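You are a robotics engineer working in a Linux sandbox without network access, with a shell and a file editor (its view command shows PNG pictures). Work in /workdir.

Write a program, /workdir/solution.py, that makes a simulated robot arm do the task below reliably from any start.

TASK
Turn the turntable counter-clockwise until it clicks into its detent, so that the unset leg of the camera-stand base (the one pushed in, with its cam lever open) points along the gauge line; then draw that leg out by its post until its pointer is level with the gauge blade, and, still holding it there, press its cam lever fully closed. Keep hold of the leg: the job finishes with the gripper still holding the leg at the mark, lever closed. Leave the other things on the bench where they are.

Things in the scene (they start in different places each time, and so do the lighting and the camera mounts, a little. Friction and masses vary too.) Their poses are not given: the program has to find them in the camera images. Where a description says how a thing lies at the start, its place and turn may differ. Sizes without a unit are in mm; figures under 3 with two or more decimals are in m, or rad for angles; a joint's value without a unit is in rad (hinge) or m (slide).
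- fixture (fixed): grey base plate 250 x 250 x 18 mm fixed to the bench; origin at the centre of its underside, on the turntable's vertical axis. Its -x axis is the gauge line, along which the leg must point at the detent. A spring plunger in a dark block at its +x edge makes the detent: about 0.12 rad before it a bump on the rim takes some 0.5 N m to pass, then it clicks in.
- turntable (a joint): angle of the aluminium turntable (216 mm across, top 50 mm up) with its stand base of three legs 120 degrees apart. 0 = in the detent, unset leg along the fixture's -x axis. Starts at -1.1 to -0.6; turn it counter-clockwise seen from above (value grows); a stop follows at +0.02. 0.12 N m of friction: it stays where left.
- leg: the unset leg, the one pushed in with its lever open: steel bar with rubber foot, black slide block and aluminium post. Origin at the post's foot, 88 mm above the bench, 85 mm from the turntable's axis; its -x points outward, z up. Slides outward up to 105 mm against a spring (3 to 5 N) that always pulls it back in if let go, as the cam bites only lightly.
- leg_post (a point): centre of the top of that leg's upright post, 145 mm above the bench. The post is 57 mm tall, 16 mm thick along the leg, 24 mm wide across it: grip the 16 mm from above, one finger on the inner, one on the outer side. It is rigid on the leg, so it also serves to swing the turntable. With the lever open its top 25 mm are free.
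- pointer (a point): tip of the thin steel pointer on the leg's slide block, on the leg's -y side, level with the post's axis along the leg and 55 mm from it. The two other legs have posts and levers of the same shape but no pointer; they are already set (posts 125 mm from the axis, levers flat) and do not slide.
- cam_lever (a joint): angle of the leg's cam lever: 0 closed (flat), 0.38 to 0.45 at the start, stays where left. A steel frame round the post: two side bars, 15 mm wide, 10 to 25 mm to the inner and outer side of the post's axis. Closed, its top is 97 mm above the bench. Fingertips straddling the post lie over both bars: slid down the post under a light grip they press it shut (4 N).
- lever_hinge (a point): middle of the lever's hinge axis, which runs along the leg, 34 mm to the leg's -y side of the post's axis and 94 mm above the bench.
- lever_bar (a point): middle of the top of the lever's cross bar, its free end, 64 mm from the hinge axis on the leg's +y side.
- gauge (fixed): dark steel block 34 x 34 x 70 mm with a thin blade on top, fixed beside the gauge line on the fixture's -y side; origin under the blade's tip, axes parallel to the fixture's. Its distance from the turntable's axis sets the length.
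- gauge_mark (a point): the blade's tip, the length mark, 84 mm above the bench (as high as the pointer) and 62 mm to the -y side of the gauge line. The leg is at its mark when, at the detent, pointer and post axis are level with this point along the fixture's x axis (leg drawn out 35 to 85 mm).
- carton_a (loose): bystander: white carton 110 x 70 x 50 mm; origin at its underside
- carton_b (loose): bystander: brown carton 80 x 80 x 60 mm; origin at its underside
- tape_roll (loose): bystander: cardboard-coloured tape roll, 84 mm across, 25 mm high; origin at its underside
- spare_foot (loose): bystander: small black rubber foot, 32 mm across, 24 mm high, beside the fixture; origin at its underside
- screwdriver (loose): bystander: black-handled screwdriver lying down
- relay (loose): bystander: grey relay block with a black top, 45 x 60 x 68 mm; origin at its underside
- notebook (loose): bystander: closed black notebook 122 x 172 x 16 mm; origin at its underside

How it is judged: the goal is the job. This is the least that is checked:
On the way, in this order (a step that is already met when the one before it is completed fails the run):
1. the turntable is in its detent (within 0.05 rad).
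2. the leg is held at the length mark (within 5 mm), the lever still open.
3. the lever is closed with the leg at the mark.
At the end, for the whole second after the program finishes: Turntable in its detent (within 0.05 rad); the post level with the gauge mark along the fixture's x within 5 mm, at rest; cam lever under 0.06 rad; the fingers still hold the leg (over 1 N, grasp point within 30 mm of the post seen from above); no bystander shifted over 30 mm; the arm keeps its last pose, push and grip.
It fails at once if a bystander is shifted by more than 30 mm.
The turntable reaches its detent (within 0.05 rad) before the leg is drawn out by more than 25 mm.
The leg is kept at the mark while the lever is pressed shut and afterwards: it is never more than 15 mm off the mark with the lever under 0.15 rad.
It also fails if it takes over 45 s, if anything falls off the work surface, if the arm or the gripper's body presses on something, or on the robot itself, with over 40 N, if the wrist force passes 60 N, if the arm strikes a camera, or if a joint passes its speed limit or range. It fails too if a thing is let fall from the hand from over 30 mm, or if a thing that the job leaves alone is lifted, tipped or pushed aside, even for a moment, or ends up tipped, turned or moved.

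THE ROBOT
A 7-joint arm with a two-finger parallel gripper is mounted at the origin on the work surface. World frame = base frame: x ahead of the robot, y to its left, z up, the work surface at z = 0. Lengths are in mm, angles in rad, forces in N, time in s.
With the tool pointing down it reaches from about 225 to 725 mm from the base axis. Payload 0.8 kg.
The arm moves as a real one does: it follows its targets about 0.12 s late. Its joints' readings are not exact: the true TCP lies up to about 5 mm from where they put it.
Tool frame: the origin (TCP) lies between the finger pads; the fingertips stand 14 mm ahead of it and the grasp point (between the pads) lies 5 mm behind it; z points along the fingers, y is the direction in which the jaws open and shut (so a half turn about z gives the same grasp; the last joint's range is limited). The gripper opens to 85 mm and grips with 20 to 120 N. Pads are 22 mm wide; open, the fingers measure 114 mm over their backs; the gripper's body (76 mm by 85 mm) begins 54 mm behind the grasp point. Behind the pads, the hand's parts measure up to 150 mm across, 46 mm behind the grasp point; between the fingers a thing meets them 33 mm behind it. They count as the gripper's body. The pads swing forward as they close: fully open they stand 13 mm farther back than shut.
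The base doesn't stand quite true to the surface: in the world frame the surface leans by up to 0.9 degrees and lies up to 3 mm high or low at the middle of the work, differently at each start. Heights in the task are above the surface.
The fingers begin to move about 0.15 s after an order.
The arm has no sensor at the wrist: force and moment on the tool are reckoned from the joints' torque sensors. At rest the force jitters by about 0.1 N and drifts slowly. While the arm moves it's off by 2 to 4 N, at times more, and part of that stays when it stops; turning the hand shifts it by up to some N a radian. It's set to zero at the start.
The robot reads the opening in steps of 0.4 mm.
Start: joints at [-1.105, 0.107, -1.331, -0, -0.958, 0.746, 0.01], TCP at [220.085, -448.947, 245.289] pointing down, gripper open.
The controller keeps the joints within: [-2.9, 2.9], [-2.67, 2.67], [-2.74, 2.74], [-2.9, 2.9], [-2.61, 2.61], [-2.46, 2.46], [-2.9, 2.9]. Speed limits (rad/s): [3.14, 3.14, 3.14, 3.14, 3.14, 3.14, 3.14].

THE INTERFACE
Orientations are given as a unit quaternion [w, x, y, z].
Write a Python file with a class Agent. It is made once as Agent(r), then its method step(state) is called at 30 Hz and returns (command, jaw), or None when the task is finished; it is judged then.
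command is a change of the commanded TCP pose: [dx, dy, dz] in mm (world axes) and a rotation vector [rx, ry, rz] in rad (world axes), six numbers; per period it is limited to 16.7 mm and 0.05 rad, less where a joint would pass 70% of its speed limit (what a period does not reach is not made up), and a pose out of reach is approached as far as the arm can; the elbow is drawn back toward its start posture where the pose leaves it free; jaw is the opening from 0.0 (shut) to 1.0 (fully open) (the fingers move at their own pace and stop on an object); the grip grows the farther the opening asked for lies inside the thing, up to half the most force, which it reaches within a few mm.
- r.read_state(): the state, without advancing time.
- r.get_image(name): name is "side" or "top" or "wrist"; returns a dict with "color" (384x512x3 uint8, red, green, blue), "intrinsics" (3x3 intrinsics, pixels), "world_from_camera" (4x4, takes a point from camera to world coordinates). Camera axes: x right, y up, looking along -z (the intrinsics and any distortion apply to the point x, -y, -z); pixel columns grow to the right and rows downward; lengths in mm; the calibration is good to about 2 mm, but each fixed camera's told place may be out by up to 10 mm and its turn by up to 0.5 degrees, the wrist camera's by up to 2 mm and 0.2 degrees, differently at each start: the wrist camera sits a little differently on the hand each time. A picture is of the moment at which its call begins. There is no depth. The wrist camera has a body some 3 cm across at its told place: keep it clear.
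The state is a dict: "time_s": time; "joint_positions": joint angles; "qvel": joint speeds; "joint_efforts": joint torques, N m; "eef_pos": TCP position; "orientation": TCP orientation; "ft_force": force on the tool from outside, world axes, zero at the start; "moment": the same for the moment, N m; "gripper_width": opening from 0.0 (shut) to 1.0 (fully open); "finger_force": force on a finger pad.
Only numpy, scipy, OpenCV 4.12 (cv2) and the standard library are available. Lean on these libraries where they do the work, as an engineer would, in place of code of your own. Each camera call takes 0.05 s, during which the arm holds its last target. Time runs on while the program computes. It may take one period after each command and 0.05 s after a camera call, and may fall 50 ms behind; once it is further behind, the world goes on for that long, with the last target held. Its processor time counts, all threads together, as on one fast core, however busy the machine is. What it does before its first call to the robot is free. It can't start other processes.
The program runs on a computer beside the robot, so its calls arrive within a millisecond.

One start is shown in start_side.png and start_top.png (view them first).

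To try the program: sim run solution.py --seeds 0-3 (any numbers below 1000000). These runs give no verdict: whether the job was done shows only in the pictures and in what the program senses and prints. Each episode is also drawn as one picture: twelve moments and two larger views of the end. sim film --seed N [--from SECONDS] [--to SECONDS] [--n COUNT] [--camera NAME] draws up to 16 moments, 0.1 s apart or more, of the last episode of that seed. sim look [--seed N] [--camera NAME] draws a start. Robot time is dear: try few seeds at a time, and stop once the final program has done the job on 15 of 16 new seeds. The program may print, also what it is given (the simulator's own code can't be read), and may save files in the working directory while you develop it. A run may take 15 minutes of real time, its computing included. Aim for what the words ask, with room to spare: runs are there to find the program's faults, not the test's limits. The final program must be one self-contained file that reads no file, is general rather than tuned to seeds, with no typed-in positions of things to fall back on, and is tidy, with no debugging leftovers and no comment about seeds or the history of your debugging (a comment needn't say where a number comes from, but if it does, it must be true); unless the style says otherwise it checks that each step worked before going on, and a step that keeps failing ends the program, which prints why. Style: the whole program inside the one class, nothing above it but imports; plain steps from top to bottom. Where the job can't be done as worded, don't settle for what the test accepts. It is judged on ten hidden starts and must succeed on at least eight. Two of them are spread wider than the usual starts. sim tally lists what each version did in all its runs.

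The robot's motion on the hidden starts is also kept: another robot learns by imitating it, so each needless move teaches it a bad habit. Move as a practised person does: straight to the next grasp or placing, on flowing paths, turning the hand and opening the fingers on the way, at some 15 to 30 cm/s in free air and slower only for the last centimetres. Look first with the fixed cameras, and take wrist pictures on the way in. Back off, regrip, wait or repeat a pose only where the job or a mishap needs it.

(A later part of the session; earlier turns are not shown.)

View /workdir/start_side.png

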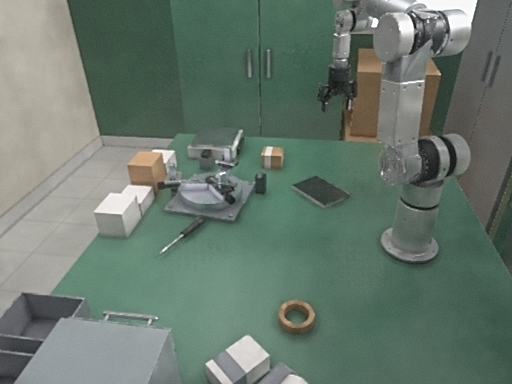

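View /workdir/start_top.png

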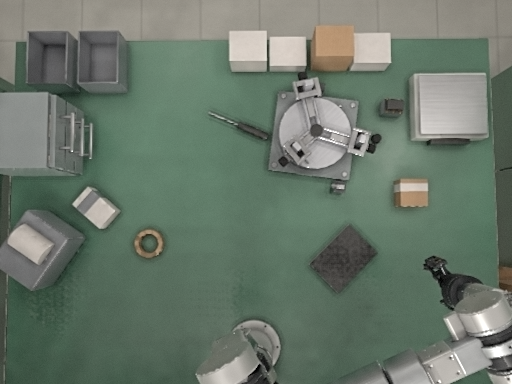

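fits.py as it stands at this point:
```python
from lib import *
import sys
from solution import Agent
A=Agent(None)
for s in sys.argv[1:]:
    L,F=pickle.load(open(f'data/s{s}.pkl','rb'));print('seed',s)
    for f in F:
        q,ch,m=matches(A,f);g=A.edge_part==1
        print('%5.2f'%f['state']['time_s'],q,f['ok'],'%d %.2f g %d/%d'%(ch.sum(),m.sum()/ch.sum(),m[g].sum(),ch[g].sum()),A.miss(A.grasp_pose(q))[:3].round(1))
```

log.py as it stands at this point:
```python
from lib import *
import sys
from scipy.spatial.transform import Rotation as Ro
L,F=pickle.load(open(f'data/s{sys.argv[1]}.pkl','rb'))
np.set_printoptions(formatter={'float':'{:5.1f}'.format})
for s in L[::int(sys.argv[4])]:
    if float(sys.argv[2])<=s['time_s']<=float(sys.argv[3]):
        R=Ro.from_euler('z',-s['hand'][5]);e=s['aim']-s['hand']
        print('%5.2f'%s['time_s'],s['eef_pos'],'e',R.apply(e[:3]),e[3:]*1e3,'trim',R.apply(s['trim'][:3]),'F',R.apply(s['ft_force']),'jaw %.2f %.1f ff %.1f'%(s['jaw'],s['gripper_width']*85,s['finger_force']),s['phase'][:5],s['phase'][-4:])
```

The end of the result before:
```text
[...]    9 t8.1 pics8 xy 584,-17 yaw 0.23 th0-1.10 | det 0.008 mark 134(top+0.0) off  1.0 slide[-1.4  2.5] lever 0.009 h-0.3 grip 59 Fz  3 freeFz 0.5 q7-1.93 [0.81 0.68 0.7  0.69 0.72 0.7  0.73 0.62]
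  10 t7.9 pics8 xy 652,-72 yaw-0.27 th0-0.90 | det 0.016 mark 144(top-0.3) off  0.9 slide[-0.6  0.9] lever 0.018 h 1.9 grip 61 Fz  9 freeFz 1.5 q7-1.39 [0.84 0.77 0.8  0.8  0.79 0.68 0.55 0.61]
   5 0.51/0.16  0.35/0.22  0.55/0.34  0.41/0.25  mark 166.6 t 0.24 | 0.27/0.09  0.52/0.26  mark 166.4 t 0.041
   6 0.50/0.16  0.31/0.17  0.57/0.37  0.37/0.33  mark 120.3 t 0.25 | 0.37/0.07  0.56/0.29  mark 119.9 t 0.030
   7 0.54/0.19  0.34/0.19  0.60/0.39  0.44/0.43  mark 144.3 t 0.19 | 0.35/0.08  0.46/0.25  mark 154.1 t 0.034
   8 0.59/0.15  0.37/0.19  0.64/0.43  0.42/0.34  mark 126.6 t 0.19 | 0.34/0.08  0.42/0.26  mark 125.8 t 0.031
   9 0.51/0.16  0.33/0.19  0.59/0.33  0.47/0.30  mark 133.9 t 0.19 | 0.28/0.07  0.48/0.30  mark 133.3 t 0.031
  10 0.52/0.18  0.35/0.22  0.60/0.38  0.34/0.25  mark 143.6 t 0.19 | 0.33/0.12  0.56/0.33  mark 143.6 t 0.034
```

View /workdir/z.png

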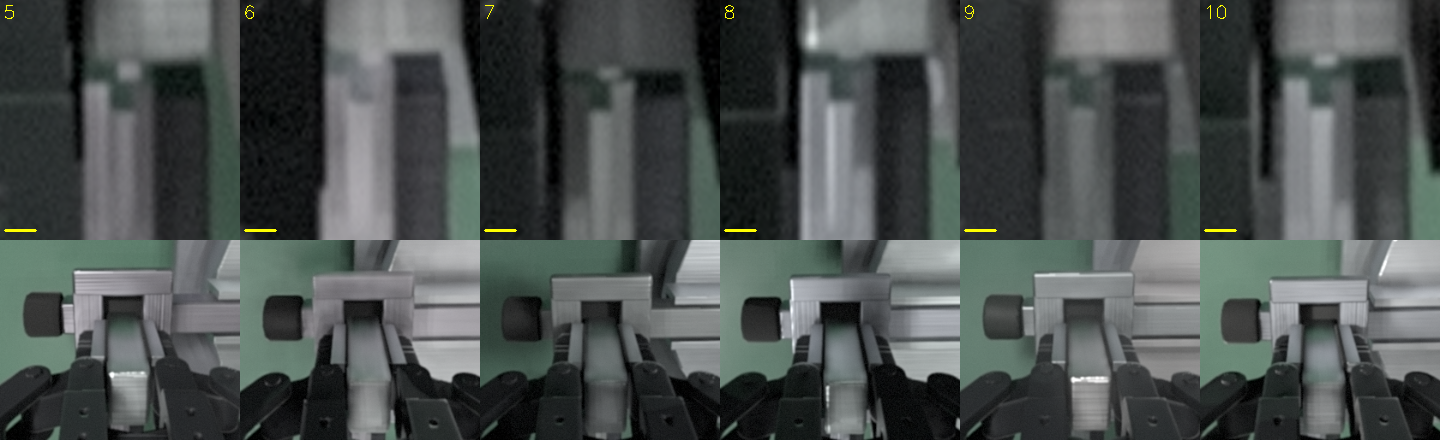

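```bash
cd /workdir; python3 fits.py 6 8; python3 log.py 8 5.8 20 2 | cut -c1-6,20-; echo; python3 log.py 6 5.6 20 3| cut -c1-6,20-
```

```text
seed 6
 0.00 [567.683  31.854   0.     -0.      0.     -0.859  -0.097  85.      0.415 120.264] True 872 0.80 g 42/58 [-217.   575.5  -96.1]
 2.26 [567.949  35.956  -1.045   0.002   0.02   -0.853  -0.094  85.      0.397 119.796] True 453 0.77 g 41/52 [-47.7 132.4 -89.6]
 2.26 [567.821  35.957  -1.203   0.002   0.022  -0.853  -0.094  84.999   0.398 119.88 ] True 452 0.78 g 41/52 [-47.7 132.5 -89.7]
 2.67 [569.259  35.658  -0.311   0.006   0.017  -0.853  -0.095  84.999   0.377 119.38 ] True 550 0.79 g 32/47 [ -9.4  28.2 -69.2]
 2.67 [569.248  35.707  -0.179   0.007   0.017  -0.853  -0.093  84.998   0.373 119.463] True 550 0.79 g 34/47 [ -9.3  28.1 -69.1]
 4.83 [569.215  36.529  -0.002   0.006   0.017  -0.079  -0.091  85.271   0.365 119.463] True 258 0.67 g 0/0 [ 0.6 -0.9  0.2]
 5.58 [569.018  36.699  -0.209   0.006   0.017  -0.075  -0.087 120.003   0.372 120.528] True 243 0.65 g 18/29 [ 0.8 -0.6  0.1]
 7.99 [568.671  36.446   0.192   0.006   0.017  -0.087  -0.088 121.12    0.053 120.528] True 141 0.57 g 0/0 [ 0.9 -0.1 30. ]
 9.14 [568.63   36.436   0.378   0.006   0.018  -0.088  -0.09  120.936   0.052 120.528] True 138 0.57 g 0/0 [ 1.5  0.  30.2]
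10.36 [568.56   36.544   1.256   0.006   0.018  -0.09   -0.09  121.922  -0.041 120.528] True 137 0.61 g 0/0 [ 1.3  0.4 31.1]
seed 8
 0.00 [588.197  92.631   0.     -0.      0.     -0.818   0.227  85.      0.415 126.623] True 856 0.86 g 45/57 [-224.   637.  -100.4]
 2.48 [583.899 100.431  -3.627  -0.004   0.01   -0.808   0.241  85.      0.381 126.095] True 469 0.67 g 30/52 [-50.7 129.1 -96. ]
 2.48 [583.706 100.192  -4.34   -0.005   0.01   -0.806   0.24   85.      0.385 125.827] True 473 0.68 g 27/52 [-50.4 128.7 -96.7]
 2.90 [584.456  99.729  -4.274  -0.002   0.009  -0.807   0.239  84.999   0.402 125.046] True 529 0.77 g 13/23 [ -8.6  25.1 -73.8]
 2.90 [584.529  99.821  -4.205  -0.001   0.009  -0.807   0.237  84.998   0.405 125.169] True 531 0.76 g 13/24 [ -8.6  25.2 -73.7]
 5.25 [584.314  99.142  -3.657   0.002   0.009   0.238   0.24   86.973   0.386 125.169] True 266 0.70 g 0/0 [-0.4 -1.7  0.7]
 6.03 [584.068  99.533  -3.061   0.002   0.009   0.248   0.244 125.618   0.384 127.018] True 247 0.67 g 22/33 [-0.4 -1.5  1.3]
 7.45 [583.94   99.596  -2.622   0.002   0.009   0.244   0.253 132.355   0.244 128.122] True 192 0.73 g 13/18 [-0.5 -0.4 17.2]
 9.50 [583.976  99.332  -2.565   0.002   0.009   0.253   0.252 129.187   0.005 128.113] True 137 0.67 g 0/0 [-0.3 -2.4 29.4]
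 5.83 135.6] e [ -7.5   0.9   0.0] [-10.2  -6.2  -7.0] trim [ -3.9   2.2  -6.2] F [ 12.2   7.7  -4.9] jaw 14.00 14.9 ff 46.7 draw_ arry
 5.90 135.7] e [ -3.2   0.9  -0.0] [-10.1  -6.6  -7.0] trim [ -4.0   2.2  -6.2] F [ 11.8   7.8  -4.9] jaw 14.00 14.9 ff 46.7 draw_ wait
 5.97 135.7] e [ -0.3   1.0  -0.0] [ -9.8  -7.1  -7.3] trim [ -4.0   2.2  -6.2] F [ 11.5   7.5  -4.6] jaw 14.00 14.9 ff 46.7 draw_ wait
 6.03 135.7] e [ -1.4  -0.0   0.0] [ -9.8  -6.8  -7.4] trim [ -3.3   3.3  -6.2] F [ 11.7   7.5  -4.4] jaw 16.30 14.9 ff 46.9 shut_ wait
 6.15 135.7] e [ -1.3   0.0   0.0] [-10.0  -6.3  -7.6] trim [ -3.3   3.3  -6.2] F [ 11.9   7.4  -3.3] jaw 16.30 14.9 ff 47.0 shut_ wait
 6.22 135.7] e [ -0.5   0.0   0.0] [ -9.9  -6.1  -7.7] trim [ -3.4   3.3  -6.2] F [ 11.6   7.1  -4.2] jaw 16.30 14.9 ff 46.8 shut_ wait
 6.28 135.7] e [  0.5   0.2  -0.7] [ -9.5  -8.1  -2.0] trim [ -3.3   3.3  -6.2] F [ 11.2   6.3  -3.6] jaw 16.30 16.4 ff 2.2 shut_ down
 6.35 135.7] e [  0.8   1.2  -2.2] [ -7.8  -7.9  -1.3] trim [ -3.1   3.4  -6.2] F [ 11.6   5.9  -2.5] jaw 16.29 16.4 ff 2.3 shut_ down
 6.42 135.6] e [  0.8   1.2  -4.4] [ -7.1  -7.1  -0.6] trim [ -2.8   3.6  -6.3] F [ 11.3   7.0   0.4] jaw 16.28 16.4 ff 2.3 shut_ down
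 6.48 135.5] e [  0.8   1.2  -6.6] [ -6.1  -6.0  -0.0] trim [ -2.5   3.8  -6.5] F [ 10.6   7.3   4.4] jaw 16.26 16.4 ff 2.3 shut_ down
 6.55 134.5] e [  0.4   1.7  -7.9] [ -3.7  -3.5   0.2] trim [ -2.3   4.0  -7.0] F [  9.8   6.5   5.8] jaw 16.25 16.4 ff 2.4 shut_ down
 6.62 131.9] e [ -0.2   2.4  -7.6] [ -1.3  -1.2   0.5] trim [ -2.3   4.4  -7.5] F [  9.9   5.6   6.4] jaw 16.24 16.4 ff 2.8 shut_ down
 6.68 129.0] e [ -0.2   2.7  -7.1] [  0.4  -0.8   0.6] trim [ -2.3   4.8  -7.9] F [  9.4   5.0   7.3] jaw 16.23 16.4 ff 3.1 shut_ down
 6.75 126.5] e [ -0.5   2.7  -7.0] [  1.4   0.3   0.7] trim [ -2.4   5.3  -8.3] F [  9.7   4.4   8.9] jaw 16.23 16.4 ff 3.9 shut_ down
 6.82 125.4] e [ -1.5   2.5  -8.2] [  1.0   3.5   0.9] trim [ -2.8   5.7  -8.8] F [  9.3   4.3  13.4] jaw 16.24 16.4 ff 5.7 shut_ down
 6.88 124.3] e [ -3.1   2.4  -9.4] [  0.4   8.2   0.3] trim [ -3.8   6.1  -9.5] F [  9.8   4.3  17.2] jaw 16.26 16.4 ff 7.6 shut_ down
 6.95 123.1] e [ -4.0   2.2 -10.5] [ -0.0  11.6  -0.5] trim [ -5.1   6.4 -10.4] F [  9.7   4.2  21.2] jaw 16.28 16.4 ff 9.6 shut_ down
 7.02 122.0] e [ -4.8   2.0 -11.7] [ -0.6  15.3  -1.2] trim [ -6.7   6.7 -11.4] F [  9.6   4.7  26.1] jaw 16.30 16.4 ff 12.0 shut_ down
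 7.08 121.0] e [ -5.4   1.8 -12.7] [ -1.3  18.9  -2.1] trim [ -8.6   7.1 -12.7] F [  9.6   5.2  31.5] jaw 16.32 16.4 ff 14.8 shut_ down
 7.15 120.1] e [ -6.1   1.7   3.4] [ -1.9  22.5  -2.8] trim [-10.4   7.1 -12.7] F [  9.6   5.2  38.0] jaw 14.00 16.4 ff 18.1 shut_ wait
 7.22 120.1] e [ -5.2   1.5   3.4] [ -2.2  22.7  -2.3] trim [-12.1   7.1 -12.7] F [ 14.9   4.6  20.9] jaw 14.00 16.4 ff 16.1 shut_ wait
 7.28 120.2] e [  2.8   1.1   3.3] [  0.8   5.1  -4.3] trim [-11.8   7.1 -12.7] F [ 10.6   5.0  12.2] jaw 14.00 15.3 ff 43.9 shut_ wait
 7.35 120.3] e [  5.1   0.5   3.2] [  1.1   2.1  -1.8] trim [-10.4   7.1 -12.7] F [ 11.5   4.9   7.7] jaw 14.00 15.3 ff 59.3 shut_ wait
 7.42 120.3] e [  5.1   0.5   3.2] [  0.8   1.9  -1.7] trim [ -8.8   7.1 -12.7] F [ 11.7   5.6   7.1] jaw 14.00 15.3 ff 59.2 shut_ wait
 7.53 120.3] e [  3.9   0.0  -0.0] [  1.3  -0.5  -1.7] trim [ -3.8   7.5  -9.5] F [ 10.5   5.5   8.8] jaw 16.30 15.3 ff 59.5 shut_ wait
 7.60 120.3] e [  2.6   0.0  -0.0] [  1.8  -2.6  -1.7] trim [ -3.9   7.5  -9.5] F [  8.1   5.7   9.7] jaw 16.30 15.3 ff 59.3 shut_ wait
 7.67 120.2] e [ -0.5   0.0  -0.1] [  1.1   0.6  -0.5] trim [ -4.0   7.5  -9.5] F [ 11.6   5.5   7.0] jaw 16.31 16.0 ff 7.6 shut_ down
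 7.73 119.0] e [  0.6  -0.1  -0.1] [  1.4  -4.3   1.6] trim [ -3.9   7.5  -9.4] F [ 10.6   6.3   6.7] jaw 16.30 16.4 ff 3.1 shut_ down
 7.80 118.7] e [  0.8  -0.2  -1.2] [  1.7  -5.4   1.4] trim [ -3.6   7.5  -9.1] F [ 10.6   6.0   6.4] jaw 16.29 16.4 ff 2.8 shut_ down
 7.87 118.5] e [  0.8  -0.2  -2.5] [  1.8  -5.7   1.3] trim [ -3.3   7.4  -9.0] F [ 10.2   6.0   6.3] jaw 16.28 16.4 ff 2.7 shut_ down
 7.93 117.7] e [  0.8  -0.3  -3.0] [  1.7  -6.2   1.2] trim [ -3.0   7.4  -9.0] F [  9.8   6.3   6.6] jaw 16.27 16.4 ff 2.8 shut_ down
 8.00 116.6] e [  0.5  -0.2  -3.1] [  1.5  -5.5   1.0] trim [ -2.8   7.4  -9.1] F [  9.5   6.2   7.7] jaw 16.27 16.4 ff 3.4 shut_ down
 8.07 115.6] e [ -0.1  -0.2  -3.0] [  1.3  -3.7   1.0] trim [ -2.8   7.3  -9.2] F [  9.5   5.9   8.3] jaw 16.26 16.4 ff 3.5 shut_ down
 8.13 114.5] e [ -0.4  -0.2  -2.6] [  0.9  -2.6   1.0] trim [ -2.9   7.3  -9.4] F [  9.2   5.9   8.7] jaw 16.26 16.4 ff 3.7 shut_ down
 8.20 113.5] e [ -0.4  -0.4  -2.2] [  0.6  -2.0   0.7] trim [ -3.0   7.2  -9.5] F [  9.4   5.7   9.0] jaw 16.26 16.4 ff 3.8 shut_ down
 8.27 112.6] e [ -0.4  -0.4  -1.9] [  0.3  -1.4   0.4] trim [ -3.2   7.2  -9.6] F [  9.5   5.9   8.8] jaw 16.26 16.4 ff 3.9 shut_ down
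 8.33 112.0] e [ -0.4  -0.4  -1.8] [  0.2  -0.7   0.2] trim [ -3.3   7.1  -9.7] F [  9.6   5.8   9.4] jaw 16.26 16.4 ff 4.0 shut_ down
 8.40 111.4] e [ -0.4  -0.4  -1.7] [  0.1  -0.1  -0.1] trim [ -3.5   7.0  -9.8] F [  9.8   5.9   9.5] jaw 16.26 16.4 ff 4.1 shut_ down
 8.47 110.8] e [ -0.4  -0.4  -1.7] [  0.0   0.4  -0.3] trim [ -3.6   7.0  -9.9] F [  9.8   6.0   9.9] jaw 16.26 16.4 ff 4.3 shut_ down
 8.53 110.4] e [ -0.4  -0.4  -1.8] [ -0.1   0.9  -0.5] trim [ -3.8   6.9 -10.0] F [  9.7   6.1  10.2] jaw 16.26 16.4 ff 4.4 shut_ down
 8.60 109.9] e [ -0.4  -0.4  -1.8] [ -0.2   1.3  -0.7] trim [ -3.9   6.8 -10.1] F [  9.7   5.9  10.5] jaw 16.27 16.4 ff 4.5 shut_ down
 8.67 109.4] e [ -0.4  -0.4  -1.9] [ -0.2   1.6  -0.9] trim [ -4.1   6.8 -10.3] F [  9.8   6.1  10.5] jaw 16.27 16.4 ff 4.5 shut_ down
 8.73 108.7] e [ -0.4  -0.5  -1.7] [ -0.5   1.7  -0.8] trim [ -4.2   6.7 -10.4] F [ 10.1   6.5  10.8] jaw 16.28 16.4 ff 4.6 shut_ down
 8.80 108.2] e [ -0.4  -0.5  -1.7] [ -0.8   1.8  -0.4] trim [ -4.4   6.6 -10.5] F [ 10.2   6.5  11.1] jaw 16.28 16.4 ff 4.8 shut_ down
 8.87 108.0] e [ -0.4  -0.5  -2.1] [ -0.9   1.8  -0.3] trim [ -4.5   6.5 -10.6] F [  9.9   7.0  12.7] jaw 16.30 16.4 ff 6.0 shut_ down
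 8.93 108.0] e [ -0.5  -0.5  -2.6] [ -1.0   1.9  -0.4] trim [ -4.7   6.5 -10.8] F [  9.5   7.0  14.9] jaw 16.32 16.4 ff 6.4 shut_ down
 9.00 107.9] e [ -0.8  -0.5  -3.1] [ -1.2   2.9  -0.5] trim [ -4.9   6.4 -11.1] F [  9.6   7.1  16.6] jaw 16.34 16.4 ff 7.3 shut_ down
 9.07 107.9] e [ -1.2  -0.5  -3.6] [ -1.5   4.1  -0.6] trim [ -5.3   6.3 -11.5] F [  9.6   7.3  18.2] jaw 16.36 16.4 ff 8.3 shut_ down
 9.13 107.9] e [ -1.6  -0.5  -4.1] [ -1.8   5.4  -0.7] trim [ -5.8   6.2 -12.0] F [  9.8   7.3  20.1] jaw 16.38 16.4 ff 9.3 shut_ down
 9.20 107.8] e [ -2.0  -0.5   3.0] [ -2.1   6.8  -0.8] trim [ -6.4   6.2 -12.0] F [  9.5   7.6  22.2] jaw 14.00 16.4 ff 10.4 shut_ wait
 9.27 107.9] e [ -2.0  -0.5   2.9] [ -2.4   7.6  -0.9] trim [ -7.0   6.2 -12.0] F [ 11.3   7.6  16.0] jaw 14.00 16.4 ff 9.7 shut_ wait
 9.33 108.1] e [  0.1  -0.5   2.8] [ -1.4   3.2  -7.3] trim [ -7.2   6.3 -12.0] F [ 10.7   7.3  13.0] jaw 14.00 15.7 ff 45.1 shut_ wait
 9.40 108.1] e [  1.1  -0.5   2.7] [ -0.9   1.6  -8.1] trim [ -6.9   6.3 -12.0] F [ 11.2   6.8   9.3] jaw 14.00 15.3 ff 59.5 shut_ wait
 9.47 108.1] e [  1.1  -0.5   2.7] [ -1.0   1.6  -8.1] trim [ -6.5   6.3 -12.0] F [ 11.3   7.0   7.8] jaw 14.00 15.3 ff 59.5 shut_ wait

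 5.72 140.8] e [ -0.5   0.0   0.0] [-14.1   3.3 -14.1] trim [ -8.1   0.9 -10.5] F [  1.0   2.3  -4.0] jaw 16.30 14.9 ff 45.2 shut_ wait
 5.83 140.9] e [ -0.2   0.7  -0.7] [-13.0   2.8  -5.3] trim [ -8.3   0.9 -10.5] F [  0.1  -0.9  -1.1] jaw 16.30 16.4 ff 1.8 shut_ down
 5.92 141.6] e [ -0.3   2.4  -4.1] [ -9.3   3.1  -2.9] trim [ -8.4   1.4 -10.6] F [ -0.1  -2.7   1.9] jaw 16.27 16.4 ff 1.7 shut_ down
 6.03 141.4] e [ -0.3   2.4  -7.4] [ -6.6   3.8  -1.6] trim [ -8.5   2.0 -11.1] F [  0.5  -2.4   3.8] jaw 16.25 16.4 ff 2.0 shut_ down
 6.12 138.2] e [  1.1   3.3  -7.7] [ -2.2  -1.2  -0.4] trim [ -8.3   2.7 -11.9] F [  1.4  -3.7   5.6] jaw 16.23 16.4 ff 2.3 shut_ down
 6.22 132.6] e [  3.6   3.4  -5.6] [  0.3  -9.8  -0.5] trim [ -6.6   3.5 -12.3] F [  0.8  -4.7   8.8] jaw 16.22 16.4 ff 4.4 shut_ down
 6.33 129.1] e [  2.9   2.8  -5.7] [  0.9 -10.0  -0.6] trim [ -4.8   4.2 -12.5] F [ -0.3  -4.6   9.3] jaw 16.23 16.4 ff 4.3 shut_ down
 6.42 125.7] e [  0.7   1.8  -5.5] [  0.6  -6.6  -0.6] trim [ -3.9   4.7 -12.7] F [ -1.1  -5.0  10.6] jaw 16.24 16.4 ff 4.9 shut_ down
 6.53 121.8] e [ -0.8   0.6  -4.2] [ -0.7  -3.8  -0.8] trim [ -4.2   5.0 -12.9] F [ -1.2  -3.7   9.4] jaw 16.25 16.4 ff 4.5 shut_ down
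 6.62 118.5] e [ -0.7  -0.0  -2.3] [ -1.0  -2.9  -1.2] trim [ -4.6   5.0 -12.9] F [ -0.4  -3.3   8.7] jaw 16.25 16.4 ff 4.2 shut_ down
 6.72 116.6] e [ -0.7  -0.3  -1.3] [ -1.0  -1.2  -1.3] trim [ -4.9   5.0 -12.9] F [  0.1  -3.1   8.6] jaw 16.26 16.4 ff 4.2 shut_ down
 6.83 115.2] e [ -0.7  -0.5  -0.8] [ -1.1   0.0  -1.5] trim [ -5.3   4.9 -12.9] F [  0.4  -2.9   8.6] jaw 16.26 16.4 ff 4.3 shut_ down
 6.92 114.4] e [ -0.7  -0.5  -0.8] [ -1.2   0.9  -1.5] trim [ -5.7   4.7 -12.8] F [  0.7  -2.8   9.3] jaw 16.26 16.4 ff 4.5 shut_ down
 7.03 113.5] e [ -0.3  -0.6  -0.7] [ -1.2   0.7  -1.7] trim [ -5.9   4.6 -12.7] F [  0.7  -2.8   9.3] jaw 16.27 16.4 ff 4.5 shut_ down
 7.12 112.8] e [ -0.0  -0.6  -0.7] [ -1.2   0.5  -1.8] trim [ -6.0   4.5 -12.6] F [  0.6  -2.8   9.3] jaw 16.28 16.4 ff 4.6 shut_ down
 7.22 112.2] e [  0.0  -0.5  -1.0] [ -1.2   0.7  -1.8] trim [ -5.9   4.3 -12.6] F [  0.5  -2.7   9.5] jaw 16.28 16.4 ff 4.6 shut_ down
 7.33 111.8] e [  0.0  -0.5  -1.4] [ -1.1   1.0  -1.9] trim [ -5.9   4.2 -12.6] F [  0.3  -2.3   9.5] jaw 16.29 16.4 ff 4.5 shut_ down
 7.42 111.4] e [  0.0  -0.6  -1.7] [ -1.2   1.3  -1.9] trim [ -5.9   4.1 -12.7] F [  0.3  -2.1   9.8] jaw 16.30 16.4 ff 4.7 shut_ down
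 7.53 111.2] e [  0.0  -0.6  -2.4] [ -1.1   1.1  -1.9] trim [ -5.9   3.9 -13.0] F [ -0.4  -2.2  12.3] jaw 16.32 16.4 ff 5.8 shut_ down
 7.62 111.1] e [ -0.6  -0.6  -3.1] [ -1.0   2.4  -1.9] trim [ -6.0   3.8 -13.4] F [ -0.6  -2.1  15.2] jaw 16.35 16.4 ff 7.2 shut_ down
 7.72 111.1] e [ -1.2  -0.6   3.0] [ -0.9   3.9  -1.9] trim [ -6.5   3.8 -13.4] F [ -0.5  -1.8  16.5] jaw 14.00 16.4 ff 8.1 shut_ wait
 7.83 111.3] e [ -0.2  -0.5   2.8] [ -1.0   2.1  -8.0] trim [ -6.8   3.8 -13.4] F [  0.3  -1.0  10.7] jaw 14.00 15.3 ff 46.9 shut_ wait
 7.92 111.3] e [  0.4  -0.5   2.8] [ -0.7   1.3  -8.7] trim [ -6.6   3.8 -13.4] F [  1.0  -1.2   6.8] jaw 14.00 15.3 ff 60.5 shut_ wait
 8.07 111.3] e [  0.6  -0.0  -0.0] [ -0.5   1.1  -8.7] trim [ -6.2   3.3 -10.6] F [  0.9  -1.4   6.4] jaw 16.30 15.3 ff 60.4 shut_ wait
 8.18 111.4] e [  0.7  -0.0  -0.0] [ -0.5   0.8  -8.8] trim [ -6.0   3.3 -10.6] F [  0.8  -1.3   6.3] jaw 16.30 15.3 ff 60.3 shut_ wait
 8.28 111.3] e [  1.3   0.0  -0.4] [ -0.7  -1.3  -2.4] trim [ -5.5   3.3 -10.6] F [  0.8  -0.9   5.4] jaw 16.31 16.4 ff 4.6 shut_ down
 8.38 111.3] e [  1.3   0.0  -1.2] [ -0.6  -2.3  -2.5] trim [ -4.7   3.3 -10.6] F [  0.3  -1.0   7.4] jaw 16.32 16.4 ff 5.4 shut_ down
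 8.47 111.2] e [  1.0   0.0  -2.0] [ -0.4  -2.8  -2.6] trim [ -4.1   3.3 -10.8] F [ -0.4  -1.3   9.9] jaw 16.34 16.4 ff 6.2 shut_ down
 8.57 111.2] e [ -0.1  -0.0  -2.7] [ -0.2  -1.1  -2.3] trim [ -3.9   3.3 -11.1] F [ -0.7  -1.3  12.1] jaw 16.37 16.4 ff 5.9 shut_ down
 8.68 111.1] e [ -1.0  -0.0  -3.4] [ -0.0   0.5  -2.2] trim [ -4.3   3.3 -11.6] F [ -1.0  -1.3  14.1] jaw 16.40 16.4 ff 7.1 shut_ down
 8.78 111.1] e [ -1.8  -0.0  -4.2] [  0.1   2.8  -2.3] trim [ -5.1   3.3 -12.3] F [ -1.1  -1.5  14.8] jaw 16.43 16.4 ff 7.8 shut_ down
 8.88 111.0] e [ -2.2  -0.0   3.0] [  0.1   4.6  -2.2] trim [ -6.1   3.3 -12.3] F [ -1.0  -1.6  15.9] jaw 14.00 16.4 ff 8.6 shut_ wait
 8.97 111.3] e [  0.0   0.0   2.8] [ -0.2   0.8  -8.3] trim [ -6.6   3.3 -12.3] F [ -0.1   0.1   7.2] jaw 14.00 15.7 ff 45.0 shut_ wait
 9.07 111.4] e [  0.7   0.0   2.7] [  0.1   0.2  -8.9] trim [ -6.3   3.3 -12.3] F [  1.4  -0.1   1.8] jaw 14.00 15.3 ff 60.2 shut_ wait
 9.22 111.4] e [  0.4  -0.0  -0.0] [  0.2  -0.2  -9.0] trim [ -5.2   3.3  -9.6] F [  1.1  -0.2   1.4] jaw 16.30 15.3 ff 59.9 shut_ wait
 9.32 111.4] e [  0.5   0.0  -0.0] [  0.2  -0.5  -9.0] trim [ -5.1   3.3  -9.6] F [  1.2  -0.3   1.4] jaw 16.30 15.3 ff 59.9 shut_ wait
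 9.43 111.3] e [  1.2   0.0  -0.5] [ -0.1  -2.8  -2.5] trim [ -4.7   3.3  -9.6] F [  1.3  -0.4   1.1] jaw 16.30 16.4 ff 4.3 shut_ down
 9.53 111.3] e [  1.3   0.0  -1.2] [  0.0  -3.4  -2.6] trim [ -4.0   3.3  -9.6] F [  0.8  -0.5   3.4] jaw 16.31 16.4 ff 5.1 shut_ down
 9.62 111.3] e [  1.2   0.0  -2.0] [  0.1  -4.0  -2.7] trim [ -3.3   3.3  -9.8] F [  0.3  -0.7   7.4] jaw 16.34 16.4 ff 6.3 shut_ down
 9.72 111.2] e [  0.2   0.0  -2.7] [  0.3  -2.6  -2.4] trim [ -2.9   3.3 -10.1] F [ -0.1  -0.9   9.2] jaw 16.36 16.4 ff 5.9 shut_ down
 9.82 111.1] e [ -0.7  -0.0  -3.5] [  0.4  -0.7  -2.1] trim [ -3.1   3.3 -10.6] F [ -0.4  -1.5  11.4] jaw 16.39 16.4 ff 6.1 shut_ down
 9.93 111.1] e [ -1.8  -0.0  -4.2] [  0.5   2.1  -2.2] trim [ -3.9   3.3 -11.3] F [ -0.7  -1.4  12.0] jaw 16.42 16.4 ff 6.8 shut_ down
10.03 111.0] e [ -2.4  -0.0   3.0] [  0.5   4.4  -2.2] trim [ -5.0   3.3 -11.9] F [ -0.8  -1.4  15.9] jaw 14.00 16.4 ff 8.6 shut_ wait
10.12 111.1] e [ -2.5  -0.0   2.9] [  0.2   6.7  -2.0] trim [ -6.2   3.3 -11.9] F [  1.7  -0.8   9.3] jaw 14.00 16.4 ff 7.8 shut_ wait
10.22 111.4] e [  0.9   0.0   2.7] [  0.3   0.4  -8.8] trim [ -6.1   3.3 -11.9] F [  0.9  -0.5   2.9] jaw 14.00 15.3 ff 60.6 shut_ wait
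10.32 111.4] e [  1.2   0.0   2.6] [  0.2   0.2  -8.9] trim [ -5.6   3.3 -11.9] F [  1.1  -0.2   0.7] jaw 14.00 15.3 ff 60.2 shut_ wait
```

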